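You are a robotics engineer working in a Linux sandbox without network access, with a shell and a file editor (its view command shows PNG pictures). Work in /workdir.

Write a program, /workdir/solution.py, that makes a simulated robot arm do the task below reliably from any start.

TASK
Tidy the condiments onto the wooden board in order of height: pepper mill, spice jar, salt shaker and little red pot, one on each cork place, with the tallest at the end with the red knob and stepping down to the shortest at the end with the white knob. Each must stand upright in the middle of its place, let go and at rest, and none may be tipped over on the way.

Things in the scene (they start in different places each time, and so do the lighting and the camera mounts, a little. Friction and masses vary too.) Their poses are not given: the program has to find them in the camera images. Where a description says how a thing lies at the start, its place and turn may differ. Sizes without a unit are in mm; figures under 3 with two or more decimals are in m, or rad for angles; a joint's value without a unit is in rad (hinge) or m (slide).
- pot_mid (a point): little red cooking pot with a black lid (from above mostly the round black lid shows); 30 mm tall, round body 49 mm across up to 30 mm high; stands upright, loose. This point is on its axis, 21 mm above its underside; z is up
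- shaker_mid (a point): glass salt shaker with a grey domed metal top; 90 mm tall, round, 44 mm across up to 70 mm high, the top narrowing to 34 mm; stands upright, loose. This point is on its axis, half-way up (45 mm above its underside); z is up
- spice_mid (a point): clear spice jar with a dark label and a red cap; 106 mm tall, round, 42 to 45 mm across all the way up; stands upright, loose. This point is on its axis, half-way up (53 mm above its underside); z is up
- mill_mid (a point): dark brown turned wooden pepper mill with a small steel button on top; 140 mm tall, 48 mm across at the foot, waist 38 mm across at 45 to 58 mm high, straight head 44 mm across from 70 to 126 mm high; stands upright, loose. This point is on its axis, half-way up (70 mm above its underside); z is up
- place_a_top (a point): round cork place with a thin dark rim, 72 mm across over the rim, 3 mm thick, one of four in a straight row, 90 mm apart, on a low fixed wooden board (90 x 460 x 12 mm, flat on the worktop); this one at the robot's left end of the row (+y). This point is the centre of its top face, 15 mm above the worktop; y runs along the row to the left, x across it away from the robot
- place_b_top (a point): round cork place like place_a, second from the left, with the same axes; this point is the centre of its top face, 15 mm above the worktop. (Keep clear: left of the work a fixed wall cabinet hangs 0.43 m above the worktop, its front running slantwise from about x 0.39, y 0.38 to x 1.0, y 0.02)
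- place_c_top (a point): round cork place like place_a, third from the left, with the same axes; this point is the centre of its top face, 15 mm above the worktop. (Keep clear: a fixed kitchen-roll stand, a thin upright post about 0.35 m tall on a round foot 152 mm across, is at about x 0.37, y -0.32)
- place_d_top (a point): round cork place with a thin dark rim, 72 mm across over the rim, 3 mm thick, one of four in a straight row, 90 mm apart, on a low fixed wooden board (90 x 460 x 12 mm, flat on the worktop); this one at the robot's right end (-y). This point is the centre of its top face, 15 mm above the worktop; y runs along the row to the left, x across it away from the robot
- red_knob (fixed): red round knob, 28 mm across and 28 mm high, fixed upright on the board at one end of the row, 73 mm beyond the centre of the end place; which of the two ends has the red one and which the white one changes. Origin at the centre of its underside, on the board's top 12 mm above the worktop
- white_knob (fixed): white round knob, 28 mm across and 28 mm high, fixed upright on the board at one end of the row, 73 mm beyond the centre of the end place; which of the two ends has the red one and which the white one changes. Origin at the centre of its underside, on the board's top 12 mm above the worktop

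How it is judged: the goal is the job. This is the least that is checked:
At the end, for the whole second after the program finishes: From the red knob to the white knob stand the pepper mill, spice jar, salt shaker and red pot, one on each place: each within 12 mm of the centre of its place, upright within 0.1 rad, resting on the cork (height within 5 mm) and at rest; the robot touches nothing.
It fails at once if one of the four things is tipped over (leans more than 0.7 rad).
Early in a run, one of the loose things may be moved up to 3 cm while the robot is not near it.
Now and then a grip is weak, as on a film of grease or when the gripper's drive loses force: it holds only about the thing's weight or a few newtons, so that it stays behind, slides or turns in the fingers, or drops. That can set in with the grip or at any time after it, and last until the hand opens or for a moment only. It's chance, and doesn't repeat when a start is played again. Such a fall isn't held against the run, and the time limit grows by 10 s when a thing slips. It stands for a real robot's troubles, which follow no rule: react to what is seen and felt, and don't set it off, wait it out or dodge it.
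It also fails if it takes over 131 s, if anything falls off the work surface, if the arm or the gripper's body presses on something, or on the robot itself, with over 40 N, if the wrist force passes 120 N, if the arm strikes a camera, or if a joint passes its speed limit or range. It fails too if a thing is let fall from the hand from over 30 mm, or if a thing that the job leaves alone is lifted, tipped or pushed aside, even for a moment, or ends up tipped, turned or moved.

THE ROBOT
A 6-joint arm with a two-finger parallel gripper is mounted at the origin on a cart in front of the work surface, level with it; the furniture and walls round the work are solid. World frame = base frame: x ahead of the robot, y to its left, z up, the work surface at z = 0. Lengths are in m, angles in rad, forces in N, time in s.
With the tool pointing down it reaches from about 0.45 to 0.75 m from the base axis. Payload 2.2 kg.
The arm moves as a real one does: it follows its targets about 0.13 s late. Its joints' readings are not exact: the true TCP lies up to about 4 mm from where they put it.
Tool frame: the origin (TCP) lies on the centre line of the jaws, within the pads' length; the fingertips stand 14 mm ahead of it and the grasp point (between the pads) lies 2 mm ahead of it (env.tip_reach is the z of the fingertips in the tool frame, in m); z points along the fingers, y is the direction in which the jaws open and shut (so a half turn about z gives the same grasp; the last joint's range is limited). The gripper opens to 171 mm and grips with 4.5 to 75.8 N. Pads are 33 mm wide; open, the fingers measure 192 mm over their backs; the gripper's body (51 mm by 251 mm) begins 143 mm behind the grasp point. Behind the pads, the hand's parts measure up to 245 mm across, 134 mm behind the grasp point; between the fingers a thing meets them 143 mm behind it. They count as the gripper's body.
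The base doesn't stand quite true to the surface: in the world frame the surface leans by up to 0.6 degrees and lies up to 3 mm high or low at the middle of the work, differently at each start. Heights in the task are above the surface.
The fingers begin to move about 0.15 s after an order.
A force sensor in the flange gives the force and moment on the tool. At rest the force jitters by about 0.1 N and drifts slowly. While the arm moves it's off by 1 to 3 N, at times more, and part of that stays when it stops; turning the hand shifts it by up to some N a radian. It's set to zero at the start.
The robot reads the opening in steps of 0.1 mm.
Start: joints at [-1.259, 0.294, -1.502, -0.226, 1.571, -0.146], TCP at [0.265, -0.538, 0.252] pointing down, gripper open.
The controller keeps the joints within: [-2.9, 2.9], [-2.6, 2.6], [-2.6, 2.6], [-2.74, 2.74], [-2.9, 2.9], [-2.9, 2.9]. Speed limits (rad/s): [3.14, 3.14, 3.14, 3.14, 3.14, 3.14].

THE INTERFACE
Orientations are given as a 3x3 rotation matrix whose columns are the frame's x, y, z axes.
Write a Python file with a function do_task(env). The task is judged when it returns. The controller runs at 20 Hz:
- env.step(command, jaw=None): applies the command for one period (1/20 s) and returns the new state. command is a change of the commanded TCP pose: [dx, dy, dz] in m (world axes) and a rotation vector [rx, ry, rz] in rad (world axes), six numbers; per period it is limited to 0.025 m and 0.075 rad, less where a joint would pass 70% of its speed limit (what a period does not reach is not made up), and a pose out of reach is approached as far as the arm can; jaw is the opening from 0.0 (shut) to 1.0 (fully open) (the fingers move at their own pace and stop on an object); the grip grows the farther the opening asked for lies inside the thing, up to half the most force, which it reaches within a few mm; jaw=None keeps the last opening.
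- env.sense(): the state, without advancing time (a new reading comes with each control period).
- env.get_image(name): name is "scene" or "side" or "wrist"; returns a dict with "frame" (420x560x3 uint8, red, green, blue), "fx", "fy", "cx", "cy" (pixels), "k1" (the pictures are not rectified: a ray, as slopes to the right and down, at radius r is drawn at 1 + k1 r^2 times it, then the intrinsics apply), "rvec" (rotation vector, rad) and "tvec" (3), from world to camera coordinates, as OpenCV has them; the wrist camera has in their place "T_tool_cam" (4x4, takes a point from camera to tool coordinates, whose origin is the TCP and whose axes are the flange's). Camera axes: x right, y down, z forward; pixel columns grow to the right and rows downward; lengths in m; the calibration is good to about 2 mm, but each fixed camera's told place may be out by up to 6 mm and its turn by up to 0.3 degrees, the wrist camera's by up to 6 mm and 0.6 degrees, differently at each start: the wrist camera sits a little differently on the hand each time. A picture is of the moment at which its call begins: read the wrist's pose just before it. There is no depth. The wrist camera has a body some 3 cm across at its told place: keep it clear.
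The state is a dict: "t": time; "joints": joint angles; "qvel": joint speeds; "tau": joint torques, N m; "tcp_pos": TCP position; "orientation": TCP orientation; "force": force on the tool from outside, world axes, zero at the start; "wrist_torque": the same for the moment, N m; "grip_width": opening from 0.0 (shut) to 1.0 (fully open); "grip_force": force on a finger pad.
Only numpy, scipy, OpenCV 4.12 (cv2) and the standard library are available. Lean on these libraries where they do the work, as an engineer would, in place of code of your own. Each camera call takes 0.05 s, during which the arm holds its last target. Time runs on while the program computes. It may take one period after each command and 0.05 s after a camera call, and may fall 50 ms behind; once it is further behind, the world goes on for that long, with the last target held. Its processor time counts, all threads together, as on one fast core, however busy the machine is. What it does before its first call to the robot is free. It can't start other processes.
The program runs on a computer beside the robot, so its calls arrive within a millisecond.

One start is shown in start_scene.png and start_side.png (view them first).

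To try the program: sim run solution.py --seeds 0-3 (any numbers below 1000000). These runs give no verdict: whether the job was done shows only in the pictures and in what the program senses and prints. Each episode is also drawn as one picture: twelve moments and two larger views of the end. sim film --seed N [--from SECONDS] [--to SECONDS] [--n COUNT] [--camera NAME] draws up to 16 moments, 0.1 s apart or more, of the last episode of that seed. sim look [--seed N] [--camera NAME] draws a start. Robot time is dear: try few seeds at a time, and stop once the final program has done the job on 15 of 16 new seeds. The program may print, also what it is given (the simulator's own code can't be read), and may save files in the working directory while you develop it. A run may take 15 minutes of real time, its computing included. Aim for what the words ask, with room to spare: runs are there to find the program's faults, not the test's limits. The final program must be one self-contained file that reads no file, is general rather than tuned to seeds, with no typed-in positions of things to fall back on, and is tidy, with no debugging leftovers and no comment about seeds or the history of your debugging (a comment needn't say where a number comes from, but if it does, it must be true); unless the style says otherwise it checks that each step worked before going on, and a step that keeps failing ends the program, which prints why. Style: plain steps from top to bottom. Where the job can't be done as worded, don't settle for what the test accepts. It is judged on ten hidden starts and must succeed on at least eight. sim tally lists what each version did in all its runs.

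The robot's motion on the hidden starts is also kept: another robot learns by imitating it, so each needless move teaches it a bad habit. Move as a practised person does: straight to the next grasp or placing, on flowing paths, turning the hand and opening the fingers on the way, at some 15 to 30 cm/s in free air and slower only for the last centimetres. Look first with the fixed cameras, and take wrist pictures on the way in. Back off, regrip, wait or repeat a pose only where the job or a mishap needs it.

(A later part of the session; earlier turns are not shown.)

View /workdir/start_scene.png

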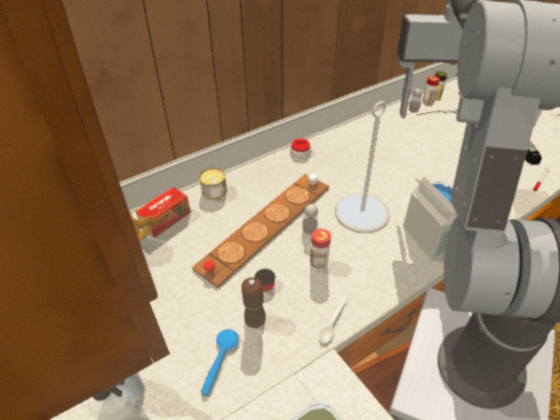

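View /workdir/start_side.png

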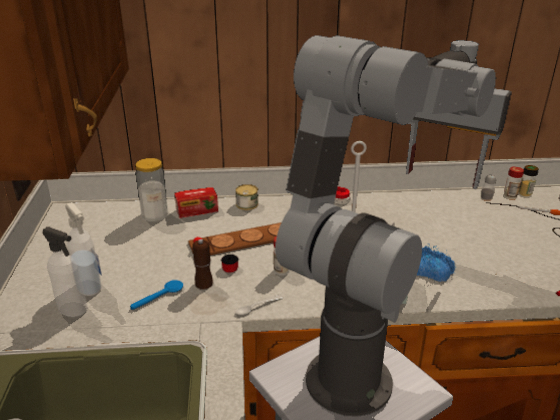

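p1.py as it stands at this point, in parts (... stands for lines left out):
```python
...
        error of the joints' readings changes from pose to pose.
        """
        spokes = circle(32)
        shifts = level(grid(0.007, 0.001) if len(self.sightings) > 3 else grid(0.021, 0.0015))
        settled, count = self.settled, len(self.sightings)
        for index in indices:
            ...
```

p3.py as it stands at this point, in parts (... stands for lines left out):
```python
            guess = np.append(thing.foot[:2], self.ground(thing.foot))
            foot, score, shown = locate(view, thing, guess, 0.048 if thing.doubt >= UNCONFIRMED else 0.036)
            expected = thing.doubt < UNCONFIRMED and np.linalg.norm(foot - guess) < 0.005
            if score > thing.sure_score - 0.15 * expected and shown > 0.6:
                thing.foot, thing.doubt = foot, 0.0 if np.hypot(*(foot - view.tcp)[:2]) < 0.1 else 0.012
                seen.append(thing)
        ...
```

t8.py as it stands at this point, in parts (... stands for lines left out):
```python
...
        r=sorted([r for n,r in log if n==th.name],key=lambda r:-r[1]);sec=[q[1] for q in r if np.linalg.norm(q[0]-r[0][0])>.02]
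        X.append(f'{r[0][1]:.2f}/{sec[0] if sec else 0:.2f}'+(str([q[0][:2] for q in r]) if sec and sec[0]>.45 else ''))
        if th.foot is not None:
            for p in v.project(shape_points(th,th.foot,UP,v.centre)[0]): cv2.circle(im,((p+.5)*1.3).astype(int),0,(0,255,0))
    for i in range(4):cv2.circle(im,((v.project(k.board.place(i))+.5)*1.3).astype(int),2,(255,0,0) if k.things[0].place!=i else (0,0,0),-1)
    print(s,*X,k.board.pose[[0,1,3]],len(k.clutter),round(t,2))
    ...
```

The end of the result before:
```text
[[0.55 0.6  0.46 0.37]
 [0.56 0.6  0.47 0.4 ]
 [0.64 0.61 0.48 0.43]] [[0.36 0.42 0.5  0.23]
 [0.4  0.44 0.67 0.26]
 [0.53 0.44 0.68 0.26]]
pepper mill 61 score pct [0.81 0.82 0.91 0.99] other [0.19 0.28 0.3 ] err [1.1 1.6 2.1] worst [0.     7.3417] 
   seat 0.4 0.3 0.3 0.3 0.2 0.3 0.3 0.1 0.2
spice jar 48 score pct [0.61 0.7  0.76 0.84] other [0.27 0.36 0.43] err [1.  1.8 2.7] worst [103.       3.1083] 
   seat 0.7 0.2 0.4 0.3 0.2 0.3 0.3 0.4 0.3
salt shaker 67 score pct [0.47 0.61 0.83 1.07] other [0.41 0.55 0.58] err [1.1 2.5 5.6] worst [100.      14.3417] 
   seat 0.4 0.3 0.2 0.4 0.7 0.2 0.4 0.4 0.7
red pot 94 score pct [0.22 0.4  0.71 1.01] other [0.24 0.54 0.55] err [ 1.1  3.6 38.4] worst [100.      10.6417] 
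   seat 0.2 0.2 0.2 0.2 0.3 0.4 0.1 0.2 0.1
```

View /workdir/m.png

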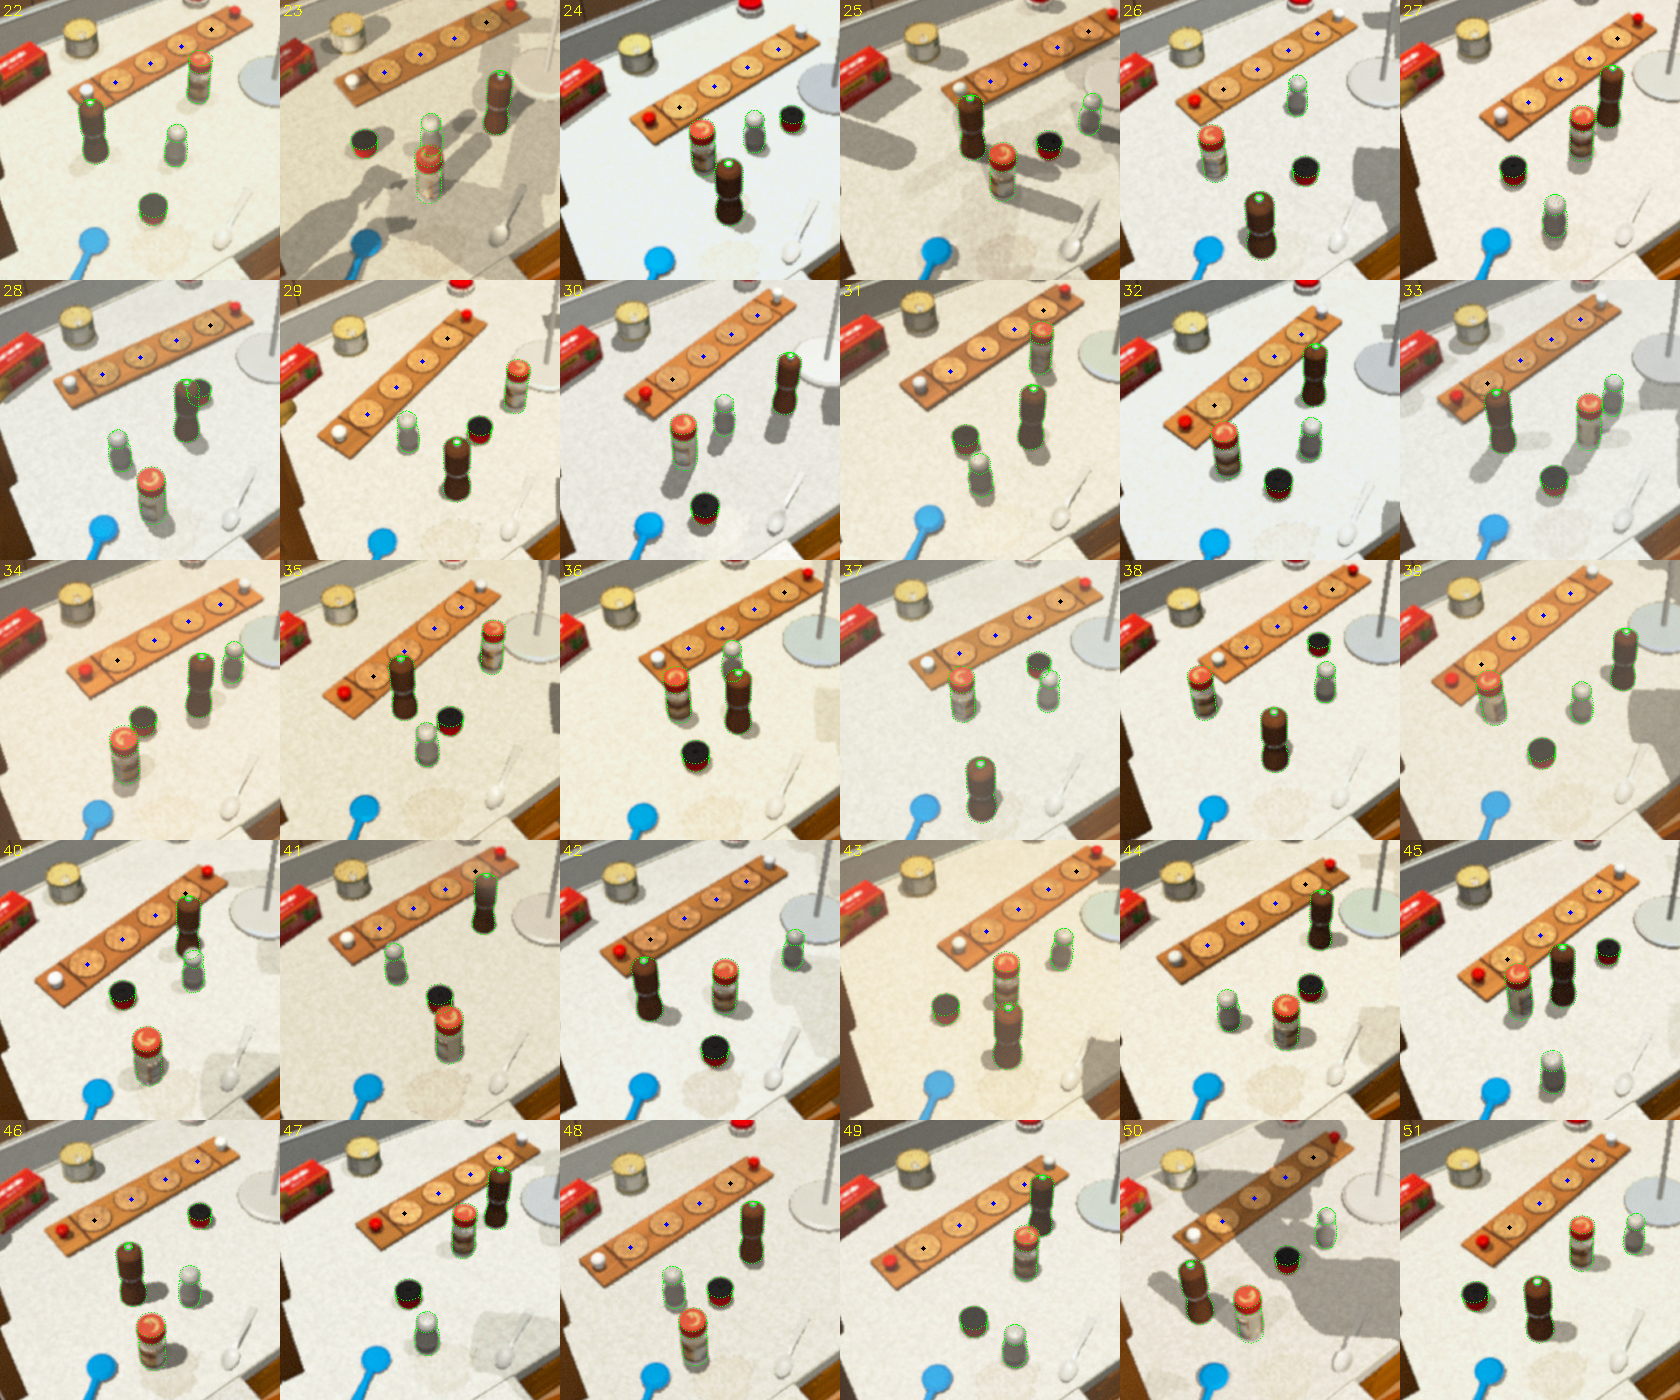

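```bash
cd /workdir; python3 - <<'E'
from sub import sub
sub('p1.py',("        self.sure_score = 0.62 if pierced else 0.55     # of a match in a wrist view\n",""),
("from where it is believed to stand\n","from where it is believed to stand\n        self.attempts = 0\n"),
("grid(0.007, 0.001) if len","grid(0.009, 0.001) if len"))
sub('p3.py',("thing.sure_score - 0.15 * expected","(0.45 if expected else SURE)"),
("since it was seen\n","since it was seen\nSURE = 0.62             # the score that a match in a wrist view needs, unless it is just where expected\n"),
("key=lambda thing: -thing.place","key=lambda thing: (thing.attempts, -thing.place)"),
("unless it is hemmed in.","unless hemmed in or tried in vain."))
sub('p4.py',("thing.sure_score","SURE"),("attempts[thing]","thing.attempts"),("todo, attempts)","todo)"),("        attempts = dict.fromkeys(kitchen.things, 0)\n",""),
("                seen = kitchen.update(view, held=thing)","                view.hide(shape_points(thing, view.tcp - UP * grip.depth, view.centre)[0])\n                seen = kitchen.update(view, held=thing)"),
("if not misplaced(arm, kitchen):","if between_fingers(arm, thing) and not misplaced(arm, kitchen):"))
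sub('p1.py',("def shape_points(thing, foot, axis, eye)","def shape_points(thing, foot, eye)"),
("    frame, spokes = axis_frame(axis), circle(28)\n","    spokes = circle(28)\n"),("eye = (eye - foot) @ frame","eye = eye - foot"),
("foot + points @ frame.T","foot + points"),("foot + rings[outline] @ frame.T, tangents @ frame.T","foot + rings[outline], tangents"),
("foot, reach, axis=UP):\n        self.view","foot, reach):\n        self.view"),("shape_points(thing, foot, axis, view.centre)","shape_points(thing, foot, view.centre)"),
("foot + axis * (thing.height - 0.001) + 0.006 * circle(18) @ axis_frame(axis).T","foot + UP * (thing.height - 0.001) + 0.006 * circle(18)"),
("guess, reach, axis=UP)","guess, reach)"),("guess, reach, axis)","guess, reach)"),("0.003, axis)","0.003)"),
('''def axis_frame(axis):
    """A rotation matrix whose z column is the axis."""
    across = np.cross(axis, (0.6, 0.7, 0.4))
    across /= np.linalg.norm(across)
    return np.stack([across, np.cross(axis, across), axis], 1)


''',''))
sub('p3.py',("bias, UP, view.centre","bias, view.centre"))
sub('t8.py',("th.foot,UP,v.centre","th.foot,v.centre"))
E
cat p1.py p2.py p3.py p4.py > solution.py; sed -n 1,480p solution.py
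```

```bash
cd /workdir; sleep 1; cat p3.py p4.py
```

```text
"""Stand four condiments on the board's cork places, tallest at the red knob.

The scene camera finds the board and the things; wrist pictures taken on the way in
correct them.  Grasps and paths are chosen with a sphere model of the hand and wrist,
because the wrist hangs lower than the roll stand's top when the hand is at the board.
"""
import itertools

import cv2
import numpy as np
from scipy.interpolate import BSpline
from scipy.optimize import least_squares
from scipy.spatial.transform import Rotation

cv2.setNumThreads(1)

UP = np.array([0.0, 0.0, 1.0])

# The board
CORK_TOP, BOARD_TOP = 0.015, 0.012
BOARD_HALF = np.array([0.045, 0.230])
PLACE_Y = np.array([0.135, 0.045, -0.045, -0.135])    # along the row, from left to right
KNOB_Y = np.array([0.208, -0.208])
RIM_RADIUS = 0.035

# The hand
JAW_SPAN, PAD_HALF, TIP, PAD_END = 0.171, 0.0165, 0.014, 0.010

OPENING = 0.074         # between the pads on the way to a grasp and after letting go

# The arm.  A pose is (x, y, z, yaw, tilt): the TCP, the heading of the tool's x axis, and the
# lean of the hand towards that heading, about the jaws' level axis.
START = np.array([0.265, -0.538, 0.252, -1.113, 0.0])
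SHOULDER, UPPER_ARM, FOREARM = 0.3192, 0.3147, 0.2872
WRIST_OFFSET, WRIST_LINK, HAND_LENGTH = 0.0874, 0.2224, 0.3036
PERIOD = 0.05

# Fixed furniture to keep clear of
POST, POST_TOP, POST_RADIUS, STAND_RADIUS = np.array([0.37, -0.32]), 0.352, 0.019, 0.076
CABINET_CORNER, CABINET_INWARD, CABINET_UNDERSIDE = np.array([0.39, 0.38]), np.array([0.508, 0.861]), 0.43

# Planes of View.colours
RED, BROWN, BLACK, GREY, PALE, STEEL, WOOD = range(7)


LINES = [np.ones((1, 7), np.uint8), np.ones((7, 1), np.uint8), np.eye(5, dtype=np.uint8),
         np.eye(5, dtype=np.uint8)[::-1].copy()]


class Failure(Exception):
    """A step has failed for good."""


class Thing:
    """A loose round thing: its shape and looks, and where it is believed to stand."""

    def __init__(self, name, width, grasp_height, profile, bands, rims, pierced=False):
        self.name, self.width, self.grasp_height = name, width / 1000, grasp_height / 1000
        heights, radii = np.array(profile).T / 1000
        self.height, self.radius = heights[-1], max(radii.max(), self.width / 2)
        steps = np.linspace(0, self.height, 13)
        self.ring_z = np.union1d(heights, steps[np.abs(steps[:, None] - heights).min(1) > 0.003])
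        self.ring_r = np.interp(self.ring_z, heights, radii)
        self.rims = np.isin(np.round(self.ring_z * 1000), rims)     # rings that show as edges
        self.bands = [(low / 1000, high / 1000, colour) for low, high, colour in bands]
        self.pierced = pierced      # its top has a cluster of holes
        self.foot = None    # centre of its underside
        self.place = None   # index of its place on the board
        self.doubt = 0.0    # how far it may be from where it is believed to stand
        self.attempts = 0


def make_things():
    """The four things from tallest to shortest; profiles are (height, radius) in mm."""
    return [
        Thing("pepper mill", 44, 80,
              [(0, 23), (12, 24), (45, 19), (58, 19), (70, 22), (124, 22), (132, 15), (134, 6), (140, 6)],
              [(0, 55, BROWN), (68, 132, BROWN), (140, 140, STEEL)], [140]),
        Thing("spice jar", 44, 60, [(0, 21), (84, 21), (86, 22.5), (106, 22)],
              [(88, 106, RED)], [86, 106]),
        Thing("salt shaker", 42, 47,
              [(0, 17), (10, 20), (40, 20), (60, 16), (70, 17), (77, 17), (85, 12), (90, 4)],
              [(5, 58, GREY), (80, 90, PALE)], [70], pierced=True),
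        Thing("red pot", 49, 22, [(0, 21), (22, 23.5), (30, 23.5)],
              [(0, 16, RED), (30, 30, BLACK)], [30]),
    ]


# ---------------------------------------------------------------- pictures

def ramp(value, zero, one):
    return np.clip((value - zero) / (one - zero), 0, 1)


def grid(reach, step, dims=2):
    """Offsets on a square grid round zero."""
    count = int(round(reach / step))
    axis = np.arange(-count, count + 1) * step
    return np.stack(np.meshgrid(*[axis] * dims), -1).reshape(-1, dims)


def circle(count):
    angles = np.arange(count) * 2 * np.pi / count
    return np.stack([np.cos(angles), np.sin(angles), 0 * angles], 1)


def sample(image, pixels):
    """Interpolated values at a 2-D array of pixels; zero outside the picture."""
    return cv2.remap(image, np.ascontiguousarray(pixels, np.float32), None, cv2.INTER_LINEAR)


class View:
    """A picture, its camera's pose, and the edge and colour maps that shapes are matched to."""

    def __init__(self, picture, rotation, centre):
        self.rotation, self.centre = rotation, centre       # camera axes and place in the world
        self.focal = np.array([picture["fx"], picture["fy"]])
        self.middle = np.array([picture["cx"], picture["cy"]])
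        self.k1 = picture["k1"]
        frame = cv2.GaussianBlur(picture["frame"].astype(np.float32), (5, 5), 0.9)
        coarse = frame[::8, ::8].reshape(-1, 3)
        brightness = coarse.mean(1) + 1
        plain = np.ptp(coarse, axis=1) < 0.3 * brightness
        worktop = np.percentile(brightness[plain], 80)
        greys = plain & (brightness > 0.2 * worktop) & (brightness < 0.85 * worktop)    # never overexposed
        tint = np.median(coarse[greys] / brightness[greys, None], axis=0)
        haze = 0.6 * np.percentile(frame[::4, ::4].mean(2), 0.3)
        red, green, blue = (np.maximum(plane - black, 0) / span for plane, black, span
                            in zip(cv2.split(frame), np.float32(haze * tint), np.float32((worktop - haze) * tint)))
        self.value = (red + green + blue) / 3
        self.light = np.log(self.value + 0.1)
        self.redness = (red - green) / (red + green + 0.1)
        self.yellowness = (green - blue) / (red + green + 0.1)
        self.open = np.ones_like(red)                       # 0 where masked out
        self.tcp = None                                     # for a wrist view

    def project(self, points):
        local = (points - self.centre) @ self.rotation
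        slopes = local[..., :2] / np.maximum(local[..., 2:], 0.01)
        spread = np.minimum(slopes[..., :1] ** 2 + slopes[..., 1:] ** 2, 2.0)
        return slopes * (1 + self.k1 * spread) * self.focal + self.middle

    def hide(self, points):
        """Mask out the convex body round the points."""
        hull = cv2.convexHull(np.round(self.project(points)).astype(np.int32))
        cv2.fillConvexPoly(self.open, hull, 0)
        cv2.polylines(self.open, [hull], True, 0, 3)

    def colours(self, window=np.s_[:, :]):
        """How well each pixel fits each colour class, from 0 to 1."""
        value, red, yellow = self.value[window], self.redness[window], self.yellowness[window]
        neutral = ramp(np.maximum(np.abs(red), np.abs(yellow)), 0.14, 0.08)
        return [ramp(red - yellow, 0.16, 0.28),
                ramp(value, 0.65, 0.45) * ramp(red, 0.02, 0.08) * ramp(red - 2 * yellow, 0.36, 0.22),
                ramp(value, 0.45, 0.28) * ramp(red, 0.24, 0.13),
                ramp(value, 0.85, 0.65) * ramp(value, 0.12, 0.22) * neutral,
                ramp(value, 0.2, 0.35) * neutral,
                ramp(value, 0.1, 0.2) * neutral,
                ramp(yellow, 0.06, 0.12) * ramp(red, 0.02, 0.06)]

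    def holes(self, window):
        """Small dark dots on grey, a little smeared."""
        dots = cv2.morphologyEx(self.light[window], cv2.MORPH_BLACKHAT, np.ones((5, 5), np.uint8))
        lines = np.max([cv2.morphologyEx(dots, cv2.MORPH_OPEN, line) for line in LINES], axis=0)
        dots = ramp(dots - lines, 0.04, 0.15) * ramp(np.abs(self.yellowness[window]), 0.12, 0.06)
        return cv2.GaussianBlur(dots * self.open[window], (0, 0), 1.0)

    def edges(self, window=np.s_[:, :]):
        """Edge strength, levelling off at 1, times the cosine and sine of twice its direction."""
        cos2 = sin2 = power = 0
        for plane in (self.light[window], 1.5 * self.redness[window]):
            du, dv = (cv2.Sobel(plane, cv2.CV_32F, *order, scale=1 / 8) for order in ((1, 0), (0, 1)))
            cos2, sin2, power = cos2 + du * du - dv * dv, sin2 + 2 * du * dv, power + du * du + dv * dv
        size = np.sqrt(power) + 1e-6
        scale = 1 / (size * (size + 0.03))
        return cos2 * scale, sin2 * scale


def fixed_view(env, name):
    picture = env.get_image(name)
    rotation = cv2.Rodrigues(np.asarray(picture["rvec"], float))[0].T
    return View(picture, rotation, -rotation @ picture["tvec"])


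def wrist_view(picture, state, mount):
    """The view of a wrist picture, with the fingers and the gripper's body masked out."""
    hand, tcp = state["orientation"], state["tcp_pos"]
    view = View(picture, hand @ mount[:3, :3], tcp + hand @ mount[:3, 3])
    view.tcp = tcp
    gap = state["grip_width"] * JAW_SPAN / 2
    boxes = [((-0.06, 0.0255), (-0.13, 0.13), (-0.16, -0.141))]
    for side in (-1, 1):
        boxes.append(((-PAD_HALF, PAD_HALF), (side * gap, side * (gap + 0.012)), (-0.14, PAD_END + 0.002)))
        boxes.append(((-0.02, 0.02), (side * gap, side * (gap + 0.05)), (-0.14, -0.132)))
    for box in boxes:
        view.hide(tcp + np.array(list(itertools.product(*box))) @ hand.T)
    return view


def calibrate_mount(picture, state):
    """Shift and roll the wrist camera's told pose until the pads are drawn where they show."""
    told = np.asarray(picture["T_tool_cam"], float)
    view = View(picture, told[:3, :3], told[:3, 3])
    gap = state["grip_width"] * JAW_SPAN / 2
    points, outward = [], []
    for side in (-1, 1):
        for share in np.linspace(0, 1, 12):
            points += [(0.024 * share - 0.012, side * gap, PAD_END), (-PAD_HALF, side * gap, 0.005 - 0.04 * share)]
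            outward += [(0, 0, 1), (-1, 0, 0)]
    points, outward = np.array(points), np.array(outward)
    pixels = view.project(points)
    along = view.project(points + 0.001 * np.cross(outward, (0, 1, 0))) - pixels
    normals = along[:, ::-1] * (1, -1) / np.linalg.norm(along, axis=1, keepdims=True)
    normals *= np.sign(((view.project(points + 0.001 * outward) - pixels) * normals).sum(1, keepdims=True))
    steps = np.arange(-14, 14, 0.25)
    profiles = sample(view.light, pixels[:, None] + steps[:, None] * normals[:, None])
    edges = pixels + normals * (steps[np.argmax(profiles[:, 6:] - profiles[:, :-6], 1)] + 0.75)[:, None]

    def misfit(change):
        view.centre = told[:3, 3] + change[:3]
        view.rotation = cv2.Rodrigues(UP * change[3])[0] @ told[:3, :3]
        return np.append(((view.project(points) - edges) * normals).sum(1), change / (0.01, 0.01, 0.01, 0.01))

    misfit(least_squares(misfit, np.zeros(4), loss="soft_l1", f_scale=0.5, x_scale=0.01).x)
    mount = np.eye(4)
    mount[:3, :3], mount[:3, 3] = view.rotation, view.centre
    return mount


# ---------------------------------------------------------------- finding the things

def shape_points(thing, foot, eye):
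    """Outline points with their tangents, and coloured surface points, that show from the eye."""
    spokes = circle(28)
    rings = thing.ring_r[:, None, None] * spokes + thing.ring_z[:, None, None] * UP
    eye = eye - foot

    def covered(points):
        """For each point and ring: does the point's line of sight go through the ring, and before it?"""
        share = (thing.ring_z - points[..., 2:]) / (eye[2] - points[..., 2:] + 1e-9)
        x, y = (points[..., i:i + 1] + share * (eye[i] - points[..., i:i + 1]) for i in (0, 1))
        through = x * x + y * y < (thing.ring_r - 0.0003) ** 2
        return through.any(-1), (through & (share > 0)).any(-1)

    inside, hidden = covered(rings)
    outline = ~inside | (thing.rims[:, None] & ~hidden)
    tangents = np.broadcast_to(spokes[:, [1, 0, 2]] * (-1, 1, 0), rings.shape)[outline]
    patches = []
    for low, high, colour in thing.bands:
        heights = np.linspace(low, high, 5)
        radii = np.interp(heights, thing.ring_z, thing.ring_r)
        if high == thing.height:
            radii[-1] *= 0.8
        points = (radii[:, None, None] * spokes[::2] + heights[:, None, None] * UP).reshape(-1, 3)
        sight = eye - points
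        facing = (sight * points)[:, :2].sum(1) > 0.25 * np.linalg.norm(sight, axis=1) * np.hypot(*points.T[:2])
        on_top = points[:, 2] > thing.height - 0.011
        points = points[~covered(points)[1] & (facing | on_top)] * (0.85, 0.85, 1)
        if len(points):
            patches.append((foot + points, colour))
    return foot + rings[outline], tangents, patches


class Matcher:
    """Scores small shifts of a thing against one picture."""

    def __init__(self, view, thing, foot, reach):
        self.view = view
        self.outline, tangents, self.patches = shape_points(thing, foot, view.centre)
        pixels = view.project(self.outline)
        du, dv = (view.project(self.outline + 0.001 * tangents) - pixels).T
        self.cos2, self.sin2 = np.stack([dv * dv - du * du, -2 * du * dv]) / (du * du + dv * dv + 1e-9)
        depth = max(((self.outline - view.centre) @ view.rotation[:, 2]).min(), 0.05)
        margin = 1.3 * reach * view.focal[0] / depth + 4
        size = np.array(view.open.shape[::-1])
        self.corner = np.clip(pixels.min(0) - margin, 0, size - 4).astype(int)
        end = np.clip(pixels.max(0) + margin, self.corner + 4, size).astype(int)
        window = np.s_[self.corner[1]:end[1], self.corner[0]:end[0]]
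        shown = view.open[window]
        self.edges = cv2.merge([plane * shown for plane in view.edges(window)] + [shown])
        self.colours = [plane * shown + 0.4 * (1 - shown) for plane in view.colours(window)]
        self.holes = view.holes(window) if thing.pierced else None
        self.hole_ring = foot + UP * (thing.height - 0.001) + 0.006 * circle(18)

    def pixels(self, points, shifts):
        base = self.view.project(points)
        slopes = (self.view.project(points + 0.001 * np.eye(3)[:, None]) - base) * 1000
        moves = shifts.astype(np.float32) @ slopes.reshape(3, -1).astype(np.float32)
        return moves.reshape(len(shifts), -1, 2) + (base - self.corner).astype(np.float32)

    def scores(self, shifts):
        """The match of each shift (about 0 for none, towards 1 for a perfect one) and the share in sight."""
        found = sample(self.edges, self.pixels(self.outline, shifts))
        shown = found[..., 2].mean(1)
        edge = (found[..., 0] @ self.cos2 + found[..., 1] @ self.sin2) / len(self.cos2)
        bands = [sample(self.colours[kind], self.pixels(points, shifts)).mean(1) for points, kind in self.patches]
        colour = (np.mean(bands, axis=0) + np.min(bands, axis=0)) / 2
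        scores = edge / np.maximum(shown, 0.75) * (0.25 + 0.75 * colour) + 0.15 * colour
        if self.holes is not None:
            ring = sample(self.holes, self.pixels(self.hole_ring, shifts))
            scores += np.cbrt(ring.reshape(-1, 3, 6).mean(2).prod(1))     # dots on all sides of the ring
        return scores, shown


def level(offsets):
    return np.column_stack([offsets, np.zeros(len(offsets))])


def locate(view, thing, guess, reach):
    """The best match within reach of the guess: the thing's foot, the score and the share in sight."""
    matcher = Matcher(view, thing, guess, reach)
    shifts = level(grid(reach, 0.003 if reach > 0.02 else 0.002))
    foot = guess + shifts[np.argmax(matcher.scores(shifts)[0])]
    matcher = Matcher(view, thing, foot, 0.003)
    shifts = level(grid(0.003, 0.0005))
    scores, shown = matcher.scores(shifts)
    best = np.argmax(scores)
    return foot + shifts[best], scores[best], shown[best]


def search(view, thing, allowed):
    """The best match anywhere on the worktop where the function allowed lets the thing stand."""
    shifts = level(grid(0.048, 0.004))
    peaks = []
    for x, y in itertools.product(np.arange(0.39, 0.70, 0.1), np.arange(-0.33, 0.20, 0.1)):
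        tile = np.array([x, y, 0.0])
        spots = shifts[allowed(tile + shifts)]
        if len(spots):
            scores = Matcher(view, thing, tile, 0.048).scores(spots)[0]
            peaks.append((scores.max(), tile + spots[np.argmax(scores)]))
    peaks.sort(key=lambda peak: -peak[0])
    return max((locate(view, thing, foot, 0.006) for _, foot in peaks[:3]), key=lambda match: match[1])


# ---------------------------------------------------------------- finding the board

class Board:
    """The board's pose: x, y, the worktop's height there, and the heading across the row."""

    def __init__(self, view):
        self.sightings = []
        self.corrections = np.zeros((4, 3))
        self.find(view)
        self.prior = self.pose.copy()

    def points(self, across, along, height, pose=None):
        x, y, z, heading = self.pose if pose is None else pose
        cos, sin = np.cos(heading), np.sin(heading)
        return np.stack(np.broadcast_arrays(x + cos * across - sin * along, y + sin * across + cos * along,
                                            z + height), -1)

    def place(self, index):
        return self.points(0.0, PLACE_Y[index], CORK_TOP) + self.corrections[index]

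    def inset(self, point):
        """How far inside the board's edge the point lies; negative outside."""
        cos, sin = np.cos(self.pose[3]), np.sin(self.pose[3])
        x, y = point[..., 0] - self.pose[0], point[..., 1] - self.pose[1]
        return np.minimum(BOARD_HALF[0] - np.abs(cos * x + sin * y), BOARD_HALF[1] - np.abs(cos * y - sin * x))

    def before(self, point):
        """Whether the point lies on the robot's side of the row."""
        return (point[..., :2] - self.pose[:2]) @ (np.cos(self.pose[3]), np.sin(self.pose[3])) < 0

    def find(self, view):
        """Fit the board's rectangle to the wood-coloured area, and tell the knobs apart."""
        cell, colours = 0.002, view.colours()
        x, y = np.meshgrid(np.arange(0.35, 0.80, cell), np.arange(-0.60, 0.15, cell))
        wood = sample(colours[WOOD], view.project(np.stack([x, y, 0 * x + BOARD_TOP], -1)))
        best = (0, None)
        size = np.round((BOARD_HALF[::-1] * 2 / cell)).astype(int)
        for heading in np.arange(-0.9, 0.3, 0.02):
            turn = cv2.getRotationMatrix2D((wood.shape[1] / 2, wood.shape[0] / 2), np.degrees(heading), 1)
            turned = cv2.warpAffine(wood, turn, wood.shape[::-1])
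            inner = cv2.boxFilter(turned, -1, tuple(size[::-1] | 1), normalize=False, borderType=cv2.BORDER_CONSTANT)
            outer = cv2.boxFilter(turned, -1, tuple((size[::-1] | 1) + 12), normalize=False,
                                  borderType=cv2.BORDER_CONSTANT)
            _, score, _, spot = cv2.minMaxLoc((2 * inner - outer) / size.prod())
            if score > best[0]:
                centre = cv2.invertAffineTransform(turn) @ (*spot, 1) * cell + (x[0, 0], y[0, 0])
                best = (score, np.array([*centre, 0.0, heading]))
        if best[0] < 0.5:
            raise Failure("the board is not to be seen")
        self.pose = best[1]
        patch = grid(0.008, 0.002)
        knobs = self.points(patch[:, 0], KNOB_Y[:, None] + patch[:, 1], BOARD_TOP + 0.018)
        left, right = sample(colours[RED], view.project(knobs)).mean(1)
        if abs(left - right) < 0.2:
            raise Failure("the red knob can't be told from the white one")
        self.red_left = left > right

    @property
    def settled(self):
        return len(self.sightings) >= 20

    def refine(self, view, indices):
        """Look for the dark rims of these places in a wrist view.

        The first sightings fix the board's pose.  Later ones correct each place on its own, as the
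        error of the joints' readings changes from pose to pose.
        """
        spokes = circle(32)
        shifts = level(grid(0.009, 0.001) if len(self.sightings) > 3 else grid(0.021, 0.0015))
        settled, count = self.settled, len(self.sightings)
        for index in indices:
            centre = self.place(index)
            if sample(view.open, view.project(centre + RIM_RADIUS * spokes[None])).mean() < 0.8:
                continue
            moves = (view.project(centre + shifts) - view.project(centre))[:, None]
            inner, rim, outer = (sample(view.light, view.project(centre + (RIM_RADIUS + offset) * spokes) + moves)
                                 for offset in (-0.0035, 0, 0.0035))
            scores = np.clip((inner + outer) / 2 - rim, -0.15, 0.15).mean(1)
            if scores.max() > 0.07:
                weights = np.maximum(scores - 0.8 * scores.max(), 0)
                shift = weights @ shifts / weights.sum()
                self.sightings.append((index, centre + shift, centre + shift - view.centre))
                if settled:
                    self.corrections[index] += 0.5 * shift
        if not settled and len(self.sightings) > count:
            self.fit()

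    def fit(self):
        """Fit the pose to the lines of sight to the places."""
        indices, seen, rays = map(np.array, zip(*self.sightings))

        def misfit(pose):
            miss = self.points(0.0, PLACE_Y[indices], CORK_TOP, pose) - seen
            miss = miss[:, :2] - rays[:, :2] * miss[:, 2:] / rays[:, 2:]
            return np.append(miss / 0.001, (pose - self.prior) / (0.01, 0.01, 0.003, 0.02))

        self.pose = least_squares(misfit, self.pose, loss="soft_l1", x_scale=0.01, max_nfev=8).x


# ---------------------------------------------------------------- room for the arm

def hand_axes(poses):
    """Rotation matrices of the tool for one pose or an array of them."""
    yaw, tilt = poses[..., 3], poses[..., 4]
    y = np.stack([np.sin(yaw), -np.cos(yaw), 0 * yaw], -1)
    z = -np.stack([np.sin(tilt) * np.cos(yaw), np.sin(tilt) * np.sin(yaw), np.cos(tilt)], -1)
    return np.stack([np.cross(y, z), y, z], -1)


class Links:
    """Inverse kinematics for an array of poses: where the links lie, and the joint angles."""

    def __init__(self, poses):
        self.hand = hand_axes(poses)
        finger = self.hand[:, :, 2]
        self.wrist = poses[:, :3] - HAND_LENGTH * finger
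        x, y, _ = self.wrist.T
        swing = np.arctan2(y, x) - np.arcsin(np.minimum(WRIST_OFFSET / np.hypot(x, y), 1))
        ahead = level(np.column_stack([np.cos(swing), np.sin(swing)]))
        self.left = np.cross(UP, ahead)
        link = np.cross(finger, self.left)
        link /= np.linalg.norm(link, axis=1, keepdims=True)
        self.knuckle = self.wrist - WRIST_LINK * link - WRIST_OFFSET * self.left     # the forearm's end
        out, up = (self.knuckle * ahead).sum(1), self.knuckle[:, 2] - SHOULDER
        self.stretch = np.hypot(out, up)
        bend = np.arccos(np.clip((self.stretch ** 2 - UPPER_ARM ** 2 - FOREARM ** 2) / (2 * UPPER_ARM * FOREARM), -1, 1))
        lean = np.arctan2(out, up) - np.arctan2(FOREARM * np.sin(bend), UPPER_ARM + FOREARM * np.cos(bend))
        self.elbow = UPPER_ARM * np.sin(lean)[:, None] * ahead + (SHOULDER + UPPER_ARM * np.cos(lean))[:, None] * UP
        pitch = np.arctan2((link * ahead).sum(1), link[:, 2])
        self.joints = np.column_stack([
            swing, lean, -bend, pitch - lean - bend, np.arccos((finger * self.left).sum(1)),
            np.arctan2(-(self.hand[:, :, 1] * link).sum(1), (self.hand[:, :, 0] * link).sum(1))])

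    def spheres(self):
        """Centres and radii of spheres round the forearm, the wrist and the last joint."""
        parts = [(self.knuckle, (self.knuckle + self.elbow) / 2, 0.050, 0.056, 5),
                 (self.knuckle - 0.02 * self.left, self.knuckle + 0.09 * self.left, 0.050, 0.050, 5),
                 (self.knuckle + WRIST_OFFSET * self.left, self.wrist, 0.048, 0.038, 9),
                 (self.wrist - 0.02 * self.hand[:, :, 2], self.wrist + 0.05 * self.hand[:, :, 2], 0.036, 0.036, 3)]
        return (np.concatenate([np.linspace(a, b, n, axis=1) for a, b, _, _, n in parts], 1),
                np.concatenate([np.linspace(a, b, n) for _, _, a, b, n in parts]))


def hand_spheres(opening):
    """Spheres (x, y, z, radius) in the tool frame round the fingers, the gripper's body and the camera."""
    fingers = [(x, side * (opening / 2 + 0.0055), z, 0.006)
```

```text


# ---------------------------------------------------------------- what is known, and what to do next

UNCONFIRMED = 0.03      # the doubt about a thing that may have been moved since it was seen
SURE = 0.62             # the score that a match in a wrist view needs, unless it is just where expected


class Kitchen:
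    """What is known of the board and the things on the worktop."""

    def __init__(self, env):
        self.env = env
        view = fixed_view(env, "scene")
        self.eye = view.centre
        self.board = Board(view)
        self.things = make_things()
        for rank, thing in enumerate(self.things):
            thing.place = rank if self.board.red_left else 3 - rank
        x, y = np.meshgrid(np.arange(0.3, 0.7, 0.015), np.arange(-0.25, 0.22, 0.015))
        blue = sample(view.redness + view.yellowness, view.project(np.stack([x, y, 0 * x + 0.01], -1))) < -0.3
        self.clutter = np.column_stack([x[blue], y[blue]])
        self.survey(view)

    def survey(self, view):
        """Find in a scene view the things that are lost, or that no wrist picture has confirmed."""
        mill, jar, shaker, pot = self.things
        bias = self.board.pose[:3] - self.board.prior[:3]       # from this camera's frame to the hand's
        for thing, least_score in ((jar, 0.5), (mill, 0.42), (pot, 0.3), (shaker, 0.44)):
            if thing.foot is None:
                foot, score, _ = search(view, thing, self.free)
                if score > least_score:
                    thing.foot, thing.doubt = foot + bias, UNCONFIRMED
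            elif thing.doubt >= UNCONFIRMED:
                foot, score, _ = locate(view, thing, (thing.foot - bias) * (1, 1, 0), 0.039)
                if score > 0.55:
                    thing.foot, thing.doubt = foot + bias, 0.012
            for known in (jar, thing):      # these two can hide each other, so both are sought unmasked
                if thing is not jar and known.foot is not None:
                    view.hide(shape_points(known, known.foot - bias, view.centre)[0])

    def update(self, view, held=None):
        """Correct the board and the things that show in a wrist view; return those things."""
        self.board.refine(view, [thing.place for thing in self.things if self.miss(thing) > 0.04])
        seen = []
        for thing in self.things:
            if thing is held or thing.foot is None:
                continue
            distance = np.hypot(*(thing.foot - view.tcp)[:2])
            top = view.project(thing.foot + UP * thing.height + level(grid(0.015, 0.015)))
            near = distance < (0.06 if self.board.inset(thing.foot) > 0 else 0.28)
            if not near or sample(view.open, top[None]).mean() < 0.4:
                continue
            guess = np.append(thing.foot[:2], self.ground(thing.foot))
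            foot, score, shown = locate(view, thing, guess, 0.048 if thing.doubt >= UNCONFIRMED else 0.036)
            expected = thing.doubt < UNCONFIRMED and np.linalg.norm(foot - guess) < 0.005
            if score > (0.45 if expected else SURE) and shown > 0.6:
                thing.foot, thing.doubt = foot, 0.0 if np.hypot(*(foot - view.tcp)[:2]) < 0.1 else 0.012
                seen.append(thing)
        return seen

    def free(self, spots):
        """Which spots a loose thing could stand on: within reach, before the board, off the roll stand."""
        distance = np.linalg.norm(spots[:, :2], axis=1)
        return ((distance > 0.37) & (distance < 0.70) & self.board.before(spots) & (self.board.inset(spots) < -0.015)
                & (np.linalg.norm(spots[:, :2] - POST, axis=1) > STAND_RADIUS + 0.01))

    def ground(self, point):
        """The height of whatever a thing would stand on at the point."""
        return self.board.pose[2] + CORK_TOP * (self.board.inset(point) > 0)

    def miss(self, thing):
        """How far the thing stands from the middle of its place."""
        return np.inf if thing.foot is None else np.hypot(*(thing.foot - self.board.place(thing.place))[:2])

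    def room(self, skip=None, load=None, target=None):
        """A function that gives the clearances of poses among the obstacles as now known."""
        floor = self.board.pose[2]
        cylinders = [(*self.board.points(0.0, y, 0.0)[:2], 0.014, floor + 0.040) for y in KNOB_Y]
        cylinders.append((*POST, STAND_RADIUS - 0.005, floor + 0.002))
        known = [thing for thing in self.things if thing.foot is not None]
        for thing in self.things:
            if thing.foot is None:      # it may be hidden behind a taller one
                for screen in known:
                    behind = (screen.foot - self.eye)[:2]
                    spot = screen.foot[:2] + 0.1 * behind / np.linalg.norm(behind)
                    if (screen.height > thing.height and self.board.before(spot) and self.board.inset(spot) < -0.04
                            and min(np.linalg.norm(other.foot[:2] - spot) for other in known) > 0.075):
                        cylinders.append((*spot, 0.035, floor + thing.height))
            elif thing is not skip:
                radius = thing.radius + (0 if thing is target else thing.doubt / 2)
                cylinders.append((*thing.foot[:2], radius, thing.foot[2] + thing.height))
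        pot = self.things[3]
        if pot.foot is not None and len(self.clutter):      # only the pot is gripped low enough to meet it
            nearest = np.argsort(np.linalg.norm(self.clutter - pot.foot[:2], axis=1))[:3]
            cylinders += [(*spot, 0.008, floor + 0.015) for spot in self.clutter[nearest]]
        cylinders = np.array(cylinders)
        return lambda poses: clearances(poses, self.board, cylinders, load)


YAWS = np.radians(np.arange(-110, 91, 10))
TILTS = np.radians([0, 10, 16, 20, 24, 28, 32, 36])
LIFT, HOVER = 0.022, 0.010      # straight way up from a grasp, and down towards the cork
HEADROOM = TIP + 0.012          # the TCP's height above a thing's top when the fingers are clear of it
CARRY_BULGES = (0.012, 0.035, 0.07, 0.11, 0.15)


def grasp_height(thing, tilt):
    """The TCP's height above the thing's underside, keeping the fingertips' corners off the ground."""
    return np.maximum(thing.grasp_height, 0.006 + TIP * np.cos(tilt) + PAD_HALF * np.sin(tilt))


def stances(kitchen, thing, foot, tilts):
    """Poses that hold the thing with its foot there, for the tilts and all yaws, and their costs."""
    tilt, yaw = np.meshgrid(tilts, YAWS, indexing="ij")
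    poses = np.stack(np.broadcast_arrays(*foot[:2], foot[2] + grasp_height(thing, tilt), yaw, tilt), -1)
    flat = poses.reshape(-1, 5)
    room_at = kitchen.room(skip=thing)
    room = np.minimum(room_at(flat), room_at(raised(flat, thing.height + HEADROOM + 0.015 - thing.grasp_height)))
    costs = crowding(room)
    back = np.append((thing.foot - foot)[:2], (0, 0, 0))
    if np.linalg.norm(back) > 0.1:      # favour poses in which the hand can come in low past the post
        way_in = [room_at(raised(flat, 0.025) + distance * back / np.linalg.norm(back)) for distance in (0.04, 0.09)]
        costs += np.minimum(crowding(np.minimum(*way_in)[:, [POST_COLUMN]] + 0.005), 0.5)
    return poses, costs.reshape(yaw.shape)


def choose_grasp(kitchen, thing, now):
    """The grasp that suits both the picking and the placing: its cost, and the two poses."""
    best = None
    for tilts in (TILTS[:1], TILTS[1:]):
        picks, pick_costs = stances(kitchen, thing, thing.foot, tilts)
        places, place_costs = stances(kitchen, thing, kitchen.board.place(thing.place), tilts)
        pick_costs += 0.04 * np.abs(YAWS - now[3]) + 0.03 * YAWS ** 2
        pick_costs += 0.4 * tilts[:, None]
        costs = pick_costs[:, :, None] + place_costs[:, None] + 0.06 * np.abs(YAWS[:, None] - YAWS)
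        tilt, pick, place = np.unravel_index(np.argmin(costs), costs.shape)
        if best is None or costs.min() < best[0]:
            best = costs.min(), picks[tilt, pick], places[tilt, place]
        if best[0] < 0.2:
            break
    return best


def plan_carry(kitchen, thing, pick, place):
    load = (thing.radius, grasp_height(thing, pick[4]))
    return plan_route(pick, place, LIFT, HOVER, kitchen.room(skip=thing, load=load), CARRY_BULGES, climbing=3)


def plan_reach(kitchen, thing, start, pick):
    """The route to a grasp; from the start pose it goes round the outside of the post, over the board."""
    between = [other for other in kitchen.things
               if other.foot is not None and np.hypot(*(other.foot - start[:3])[:2]) < 0.04]
    rise = max([0.0] + [other.foot[2] + other.height + HEADROOM - start[2] for other in between])
    fall = thing.foot[2] + thing.height + HEADROOM + 0.012 - pick[2]
    swerves = (-0.08, -0.14, -0.2, -0.26, -0.32) if start[1] < -0.5 else (0, -0.06, 0.06, -0.13, 0.13)
    return plan_route(start, pick, rise, fall, kitchen.room(target=thing), (0.035, 0.07, 0.11, 0.16), swerves)


def choose_next(kitchen, todo, now):
    """The thing to fetch next and the route to it: from the right end on, unless hemmed in or tried in vain."""
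    options = []
    for rank, thing in enumerate(sorted(todo, key=lambda thing: (thing.attempts, -thing.place))):
        _, pick, place = choose_grasp(kitchen, thing, now)
        reach, carry = plan_reach(kitchen, thing, now, pick), plan_carry(kitchen, thing, pick, place)
        unavoidable = crowding(kitchen.room(skip=thing)(place[None])[0, POST_COLUMN:])
        detour = carry.cost - np.linalg.norm((pick - place)[:3]) - unavoidable
        if min(reach.room, carry.room) > 0:
            options.append((detour + crowding(np.array([reach.room + 0.008])) + 0.2 * rank, rank, thing, reach))
        if options and min(options)[0] < 0.2 * (rank + 2):
            break
    if not options:
        raise Failure("there is no clear way to fetch the " + " or the ".join(thing.name for thing in todo))
    return min(options)[2:]


# ---------------------------------------------------------------- the steps

ATTEMPTS = 6            # for each thing
LOOKOUTS = np.array([(0.48, -0.12, 0.24, 0.3, 0.0), (0.42, -0.02, 0.24, 0.0, 0.0), (0.46, 0.04, 0.20, -0.4, 0.0)])


def heading(pose):
    return np.array([np.cos(pose[3]), np.sin(pose[3]), 0.0])


def between_fingers(arm, thing):
    if thing.foot is None or arm.pose[2] > thing.foot[2] + thing.height:
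        return False
    offset = thing.foot - arm.pose[:3]
    return abs(offset @ heading(arm.pose)) < 0.03 and abs(offset @ np.cross(UP, heading(arm.pose))) < 0.014


def misplaced(arm, kitchen):
    """The things still to be moved; one that is between the fingers is seen best, so it is judged more strictly."""
    return [thing for thing in kitchen.things
            if kitchen.miss(thing) > (0.005 if between_fingers(arm, thing) else 0.008)]


def run(arm, route, speed=0.15):
    move = Move(arm, route, speed)
    while not move.done:
        move.advance(look_every=np.inf)


def reach_for(arm, kitchen, thing, route):
    """Bring the open fingers round the thing, looking on the way.  False if it has to be planned anew."""
    move = Move(arm, route, speed=0.28)
    planned, sightings, waited = thing.foot.copy(), 0, 0
    move.held_back = True
    while not move.done:
        near = -0.25 < move.descent - move.clock < 0.7
        exploring = not kitchen.board.settled or any(other.doubt > 0 for other in kitchen.things)
        view = move.advance(look_every=4 if near else 7 if exploring else np.inf)
        if view is not None and thing in kitchen.update(view) and thing.doubt == 0:
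            sightings += 1
        move.correction = thing.foot - planned
        if move.held_back and sightings and move.lagging < 0.008 and near:
            grasp = route.goal + np.append(move.correction, (0, 0))
            if kitchen.room(skip=thing)(np.array([grasp, raised(grasp, 0.03)])).min() > 0.003:
                move.held_back = False
        if move.held_back and move.clock >= move.descent:
            waited += 1
            if waited > 10:
                if not sightings:
                    print(f"the {thing.name} is not where it was thought to be")
                    thing.foot = None
                return False
    return True


def centre_on(arm, kitchen, thing):
    """Ready a new grasp of a thing that still stands between the open fingers, if there is room for it."""
    grasp = np.append(thing.foot + UP * grasp_height(thing, arm.pose[4]), arm.pose[3:])
    if kitchen.room(skip=thing)(grasp[None]).min() < 0.002:
        return False
    if np.linalg.norm(grasp - arm.pose) > 0.004:
        run(arm, Route(arm.pose, grasp), 0.1)
    return True


class Grip:
    """Watches how a gripped thing sits in the fingers."""

    def __init__(self, arm, thing):
        self.arm, self.thing = arm, thing
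        self.depth = arm.state["tcp_pos"][2] - thing.foot[2]        # of its underside below the TCP
        self.gap, self.force = arm.gap, arm.state["grip_force"]
        self.slack = False
        self.seat = self.find(arm.look())

    def find(self, view):
        """How far from the middle of the pads the thing seems to sit.

        The camera looks at it slantwise, so sliding down shows as a shift just as turning does.
        """
        foot = self.arm.state["tcp_pos"] - UP * self.depth
        offsets = grid(0.024, 0.0004, dims=1)
        scores = Matcher(view, self.thing, foot, 0.024).scores(offsets * heading(self.arm.measured_pose()))[0]
        best = np.argmax(scores)
        weights = np.maximum(scores - 0.8 * scores[best], 1e-9) * (np.abs(offsets[:, 0] - offsets[best]) < 0.002)
        return weights @ offsets[:, 0] / weights.sum()

    @property
    def empty(self):
        return self.arm.gap < self.thing.width - 0.014

    def slipping(self, view):
        """Call once a period: True if the force stays down, the gap changes or the thing is seen to shift."""
        was_slack, self.slack = self.slack, self.arm.state["grip_force"] < 0.5 * self.force
        if (was_slack and self.slack) or abs(self.arm.gap - self.gap) > 0.0012:
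            return True
        return view is not None and abs(self.find(view) - self.seat) > 0.0018


def close_on(arm, thing):
    """Close the fingers; True if they stop at the thing's width."""
    arm.opening = thing.width - 0.018
    for _ in range(24):
        before = arm.gap
        arm.step()
        if abs(arm.gap - before) < 0.0004 and arm.gap < thing.width + 0.008:
            break
    return abs(arm.gap - thing.width) < 0.009 and arm.state["grip_force"] > 1


def carry(arm, kitchen, thing, grip):
    """Carry the thing to just above its place.  False if it slips or there is no way."""
    places, costs = stances(kitchen, thing, kitchen.board.place(thing.place), arm.pose[4:])
    place = places[0, np.argmin(costs[0] + 0.06 * np.abs(YAWS - arm.pose[3]))]
    offset = UP * (grip.depth + 0.003) - np.clip(grip.seat, -0.008, 0.008) * heading(place)
    for _ in range(3):
        place[:3] = kitchen.board.place(thing.place) + offset
        route = plan_carry(kitchen, thing, arm.pose, place)
        if route.room < 0:
            break
        move = Move(arm, route, speed=0.22, rise_speed=0.07, end_speed=0.025)
        while not move.done:
            view = move.advance(look_every=2 if move.clock < move.ascent + 0.2 else 3)
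            if grip.slipping(view):
                print(f"the {thing.name} slipped")
                if not grip.slack:      # it may be dragging already; one that only starts to fall lands ahead
                    arm.brake()
                return False
            if view is not None and move.clock < move.descent:
                view.hide(shape_points(thing, view.tcp - UP * grip.depth, view.centre)[0])
                seen = kitchen.update(view, held=thing)
                move.correction = kitchen.board.place(thing.place) + offset - place[:3]
                if seen and kitchen.room(skip=thing, load=(thing.radius, grip.depth))(move.ahead()).min() < -0.001:
                    arm.brake()     # something stands in the way after all
                    break
        else:
            return True
    print(f"there is no clear way for the {thing.name} from this grasp")
    return False


def set_down(arm, grip, support):
    """Lower the hand until the support, expected at that height, is felt."""
    forces = [arm.state["force"][2]]
    while not grip.empty and (height := arm.pose[2] - grip.depth - support) > -0.008:
        arm.step(raised(arm.pose, -np.clip(0.15 * height, 0.0011, 0.004)))
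        forces.append(arm.state["force"][2])
        if forces[-1] - np.median(forces[-8:]) > 3.5:
            arm.step(raised(arm.pose, arm.state["tcp_pos"][2] - arm.pose[2]))
            return


def let_go(arm, kitchen, thing):
    """Open the fingers, and see where the thing and the others stand."""
    arm.opening = OPENING
    arm.step()
    thing.foot, thing.doubt = np.append(arm.pose[:2], kitchen.ground(arm.pose)), 0.004
    if any(other.foot is None or other.doubt >= UNCONFIRMED for other in kitchen.things):
        kitchen.survey(fixed_view(arm.env, "scene"))
    for _ in range(20):
        if arm.gap > thing.width + 0.012:
            return thing in kitchen.update(arm.look())
        arm.step()
    raise Failure("the fingers don't open")


def rescue(arm, kitchen, thing, grip):
    """After a slip, stand what is still in the fingers on the nearest flat, free spot."""
    if grip.empty:
        return
    aloft = arm.pose[2] - grip.depth > kitchen.ground(arm.pose) + 0.01
    shifts = grid(0.084, 0.007)
    spots = arm.pose + np.pad(shifts, ((0, 0), (0, 3)))
    inset = kitchen.board.inset(spots)
    spots[:, 2] = kitchen.ground(spots) + grip.depth
    room = kitchen.room(skip=thing, load=(thing.radius, grip.depth))(spots).min(1)
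    unfit = (room < 0.002 * aloft) | ((inset > -thing.radius - 0.008 * aloft) & (inset < 0.022))
    spot = spots[np.argmin(np.linalg.norm(shifts, axis=1) + unfit)]
    if np.any(spot[:2] != arm.pose[:2]):
        run(arm, Route(arm.pose, np.concatenate([spot[:2], arm.pose[2:]])), 0.1)
    set_down(arm, grip, kitchen.ground(arm.pose) + 0.005)


def withdraw(arm, kitchen, thing):
    """Lift the open fingers clear of the thing; True if it is seen standing on the way."""
    height = max(thing.foot[2] + thing.height + HEADROOM + 0.01 - arm.pose[2], 0.002)
    move = Move(arm, Route(arm.pose, raised(arm.pose, height), rise=height), speed=0.2)
    seen = False
    while not move.done:
        view = move.advance(look_every=4)
        seen |= view is not None and thing in kitchen.update(view)
    return seen


def look_for(arm, kitchen, thing):
    """Search for a lost thing from above: first from here, then from lookouts over the working area."""
    thing.foot = None
    for lookout in [np.array([*arm.pose[:2], max(arm.pose[2], 0.17), arm.pose[3], 0.0]), *LOOKOUTS]:
        route = plan_route(arm.pose, lookout, max(0.0, 0.17 - arm.pose[2]), 0.0, kitchen.room(), (0.02, 0.06))
        if route.room > 0.003:
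            run(arm, route, 0.25)
            view = arm.look()
            matches = [search(view, thing, kitchen.free)]
            matches += [locate(view, thing, kitchen.board.place(index), 0.045) for index in range(4)]
            foot, score, _ = max(matches, key=lambda match: match[1])
            if score > SURE:
                thing.foot, thing.doubt = foot, 0.012
                return
    raise Failure(f"the {thing.name} is not to be seen standing anywhere; it may have fallen over")


def move_one(arm, kitchen, todo):
    """Make one attempt at taking one of the things to its place; return that thing."""
    # Get the fingers round it.
    if all(thing.foot is None for thing in todo):
        look_for(arm, kitchen, todo[0])
    thing = next((thing for thing in todo if between_fingers(arm, thing)), None)
    ready = thing is not None and thing.attempts < 3 and centre_on(arm, kitchen, thing)
    if not ready:
        thing, route = choose_next(kitchen, [thing for thing in todo if thing.foot is not None], arm.pose)
    thing.attempts += 1
    if thing.attempts > ATTEMPTS:
        raise Failure(f"the {thing.name} is still not in its place after {ATTEMPTS} attempts")
    if not ready and not reach_for(arm, kitchen, thing, route):
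        if thing.foot is None:
            look_for(arm, kitchen, thing)
        return thing

    # Grip it, carry it over and set it down.
    if close_on(arm, thing):
        grip = Grip(arm, thing)
        if carry(arm, kitchen, thing, grip):
            set_down(arm, grip, kitchen.board.place(thing.place)[2])
        else:
            rescue(arm, kitchen, thing, grip)
    else:
        print(f"the fingers missed the {thing.name}")

    # Let go, and see that it stands.
    if not (let_go(arm, kitchen, thing) or withdraw(arm, kitchen, thing)):
        look_for(arm, kitchen, thing)
    return thing


def do_task(env):
    try:
        arm = Arm(env)
        kitchen = Kitchen(env)
        while todo := misplaced(arm, kitchen):
            thing = move_one(arm, kitchen, todo)
            if between_fingers(arm, thing) and not misplaced(arm, kitchen):
                withdraw(arm, kitchen, thing)
        print("all four things stand on their places")
    except Failure as reason:
        print("stopped:", reason)
```

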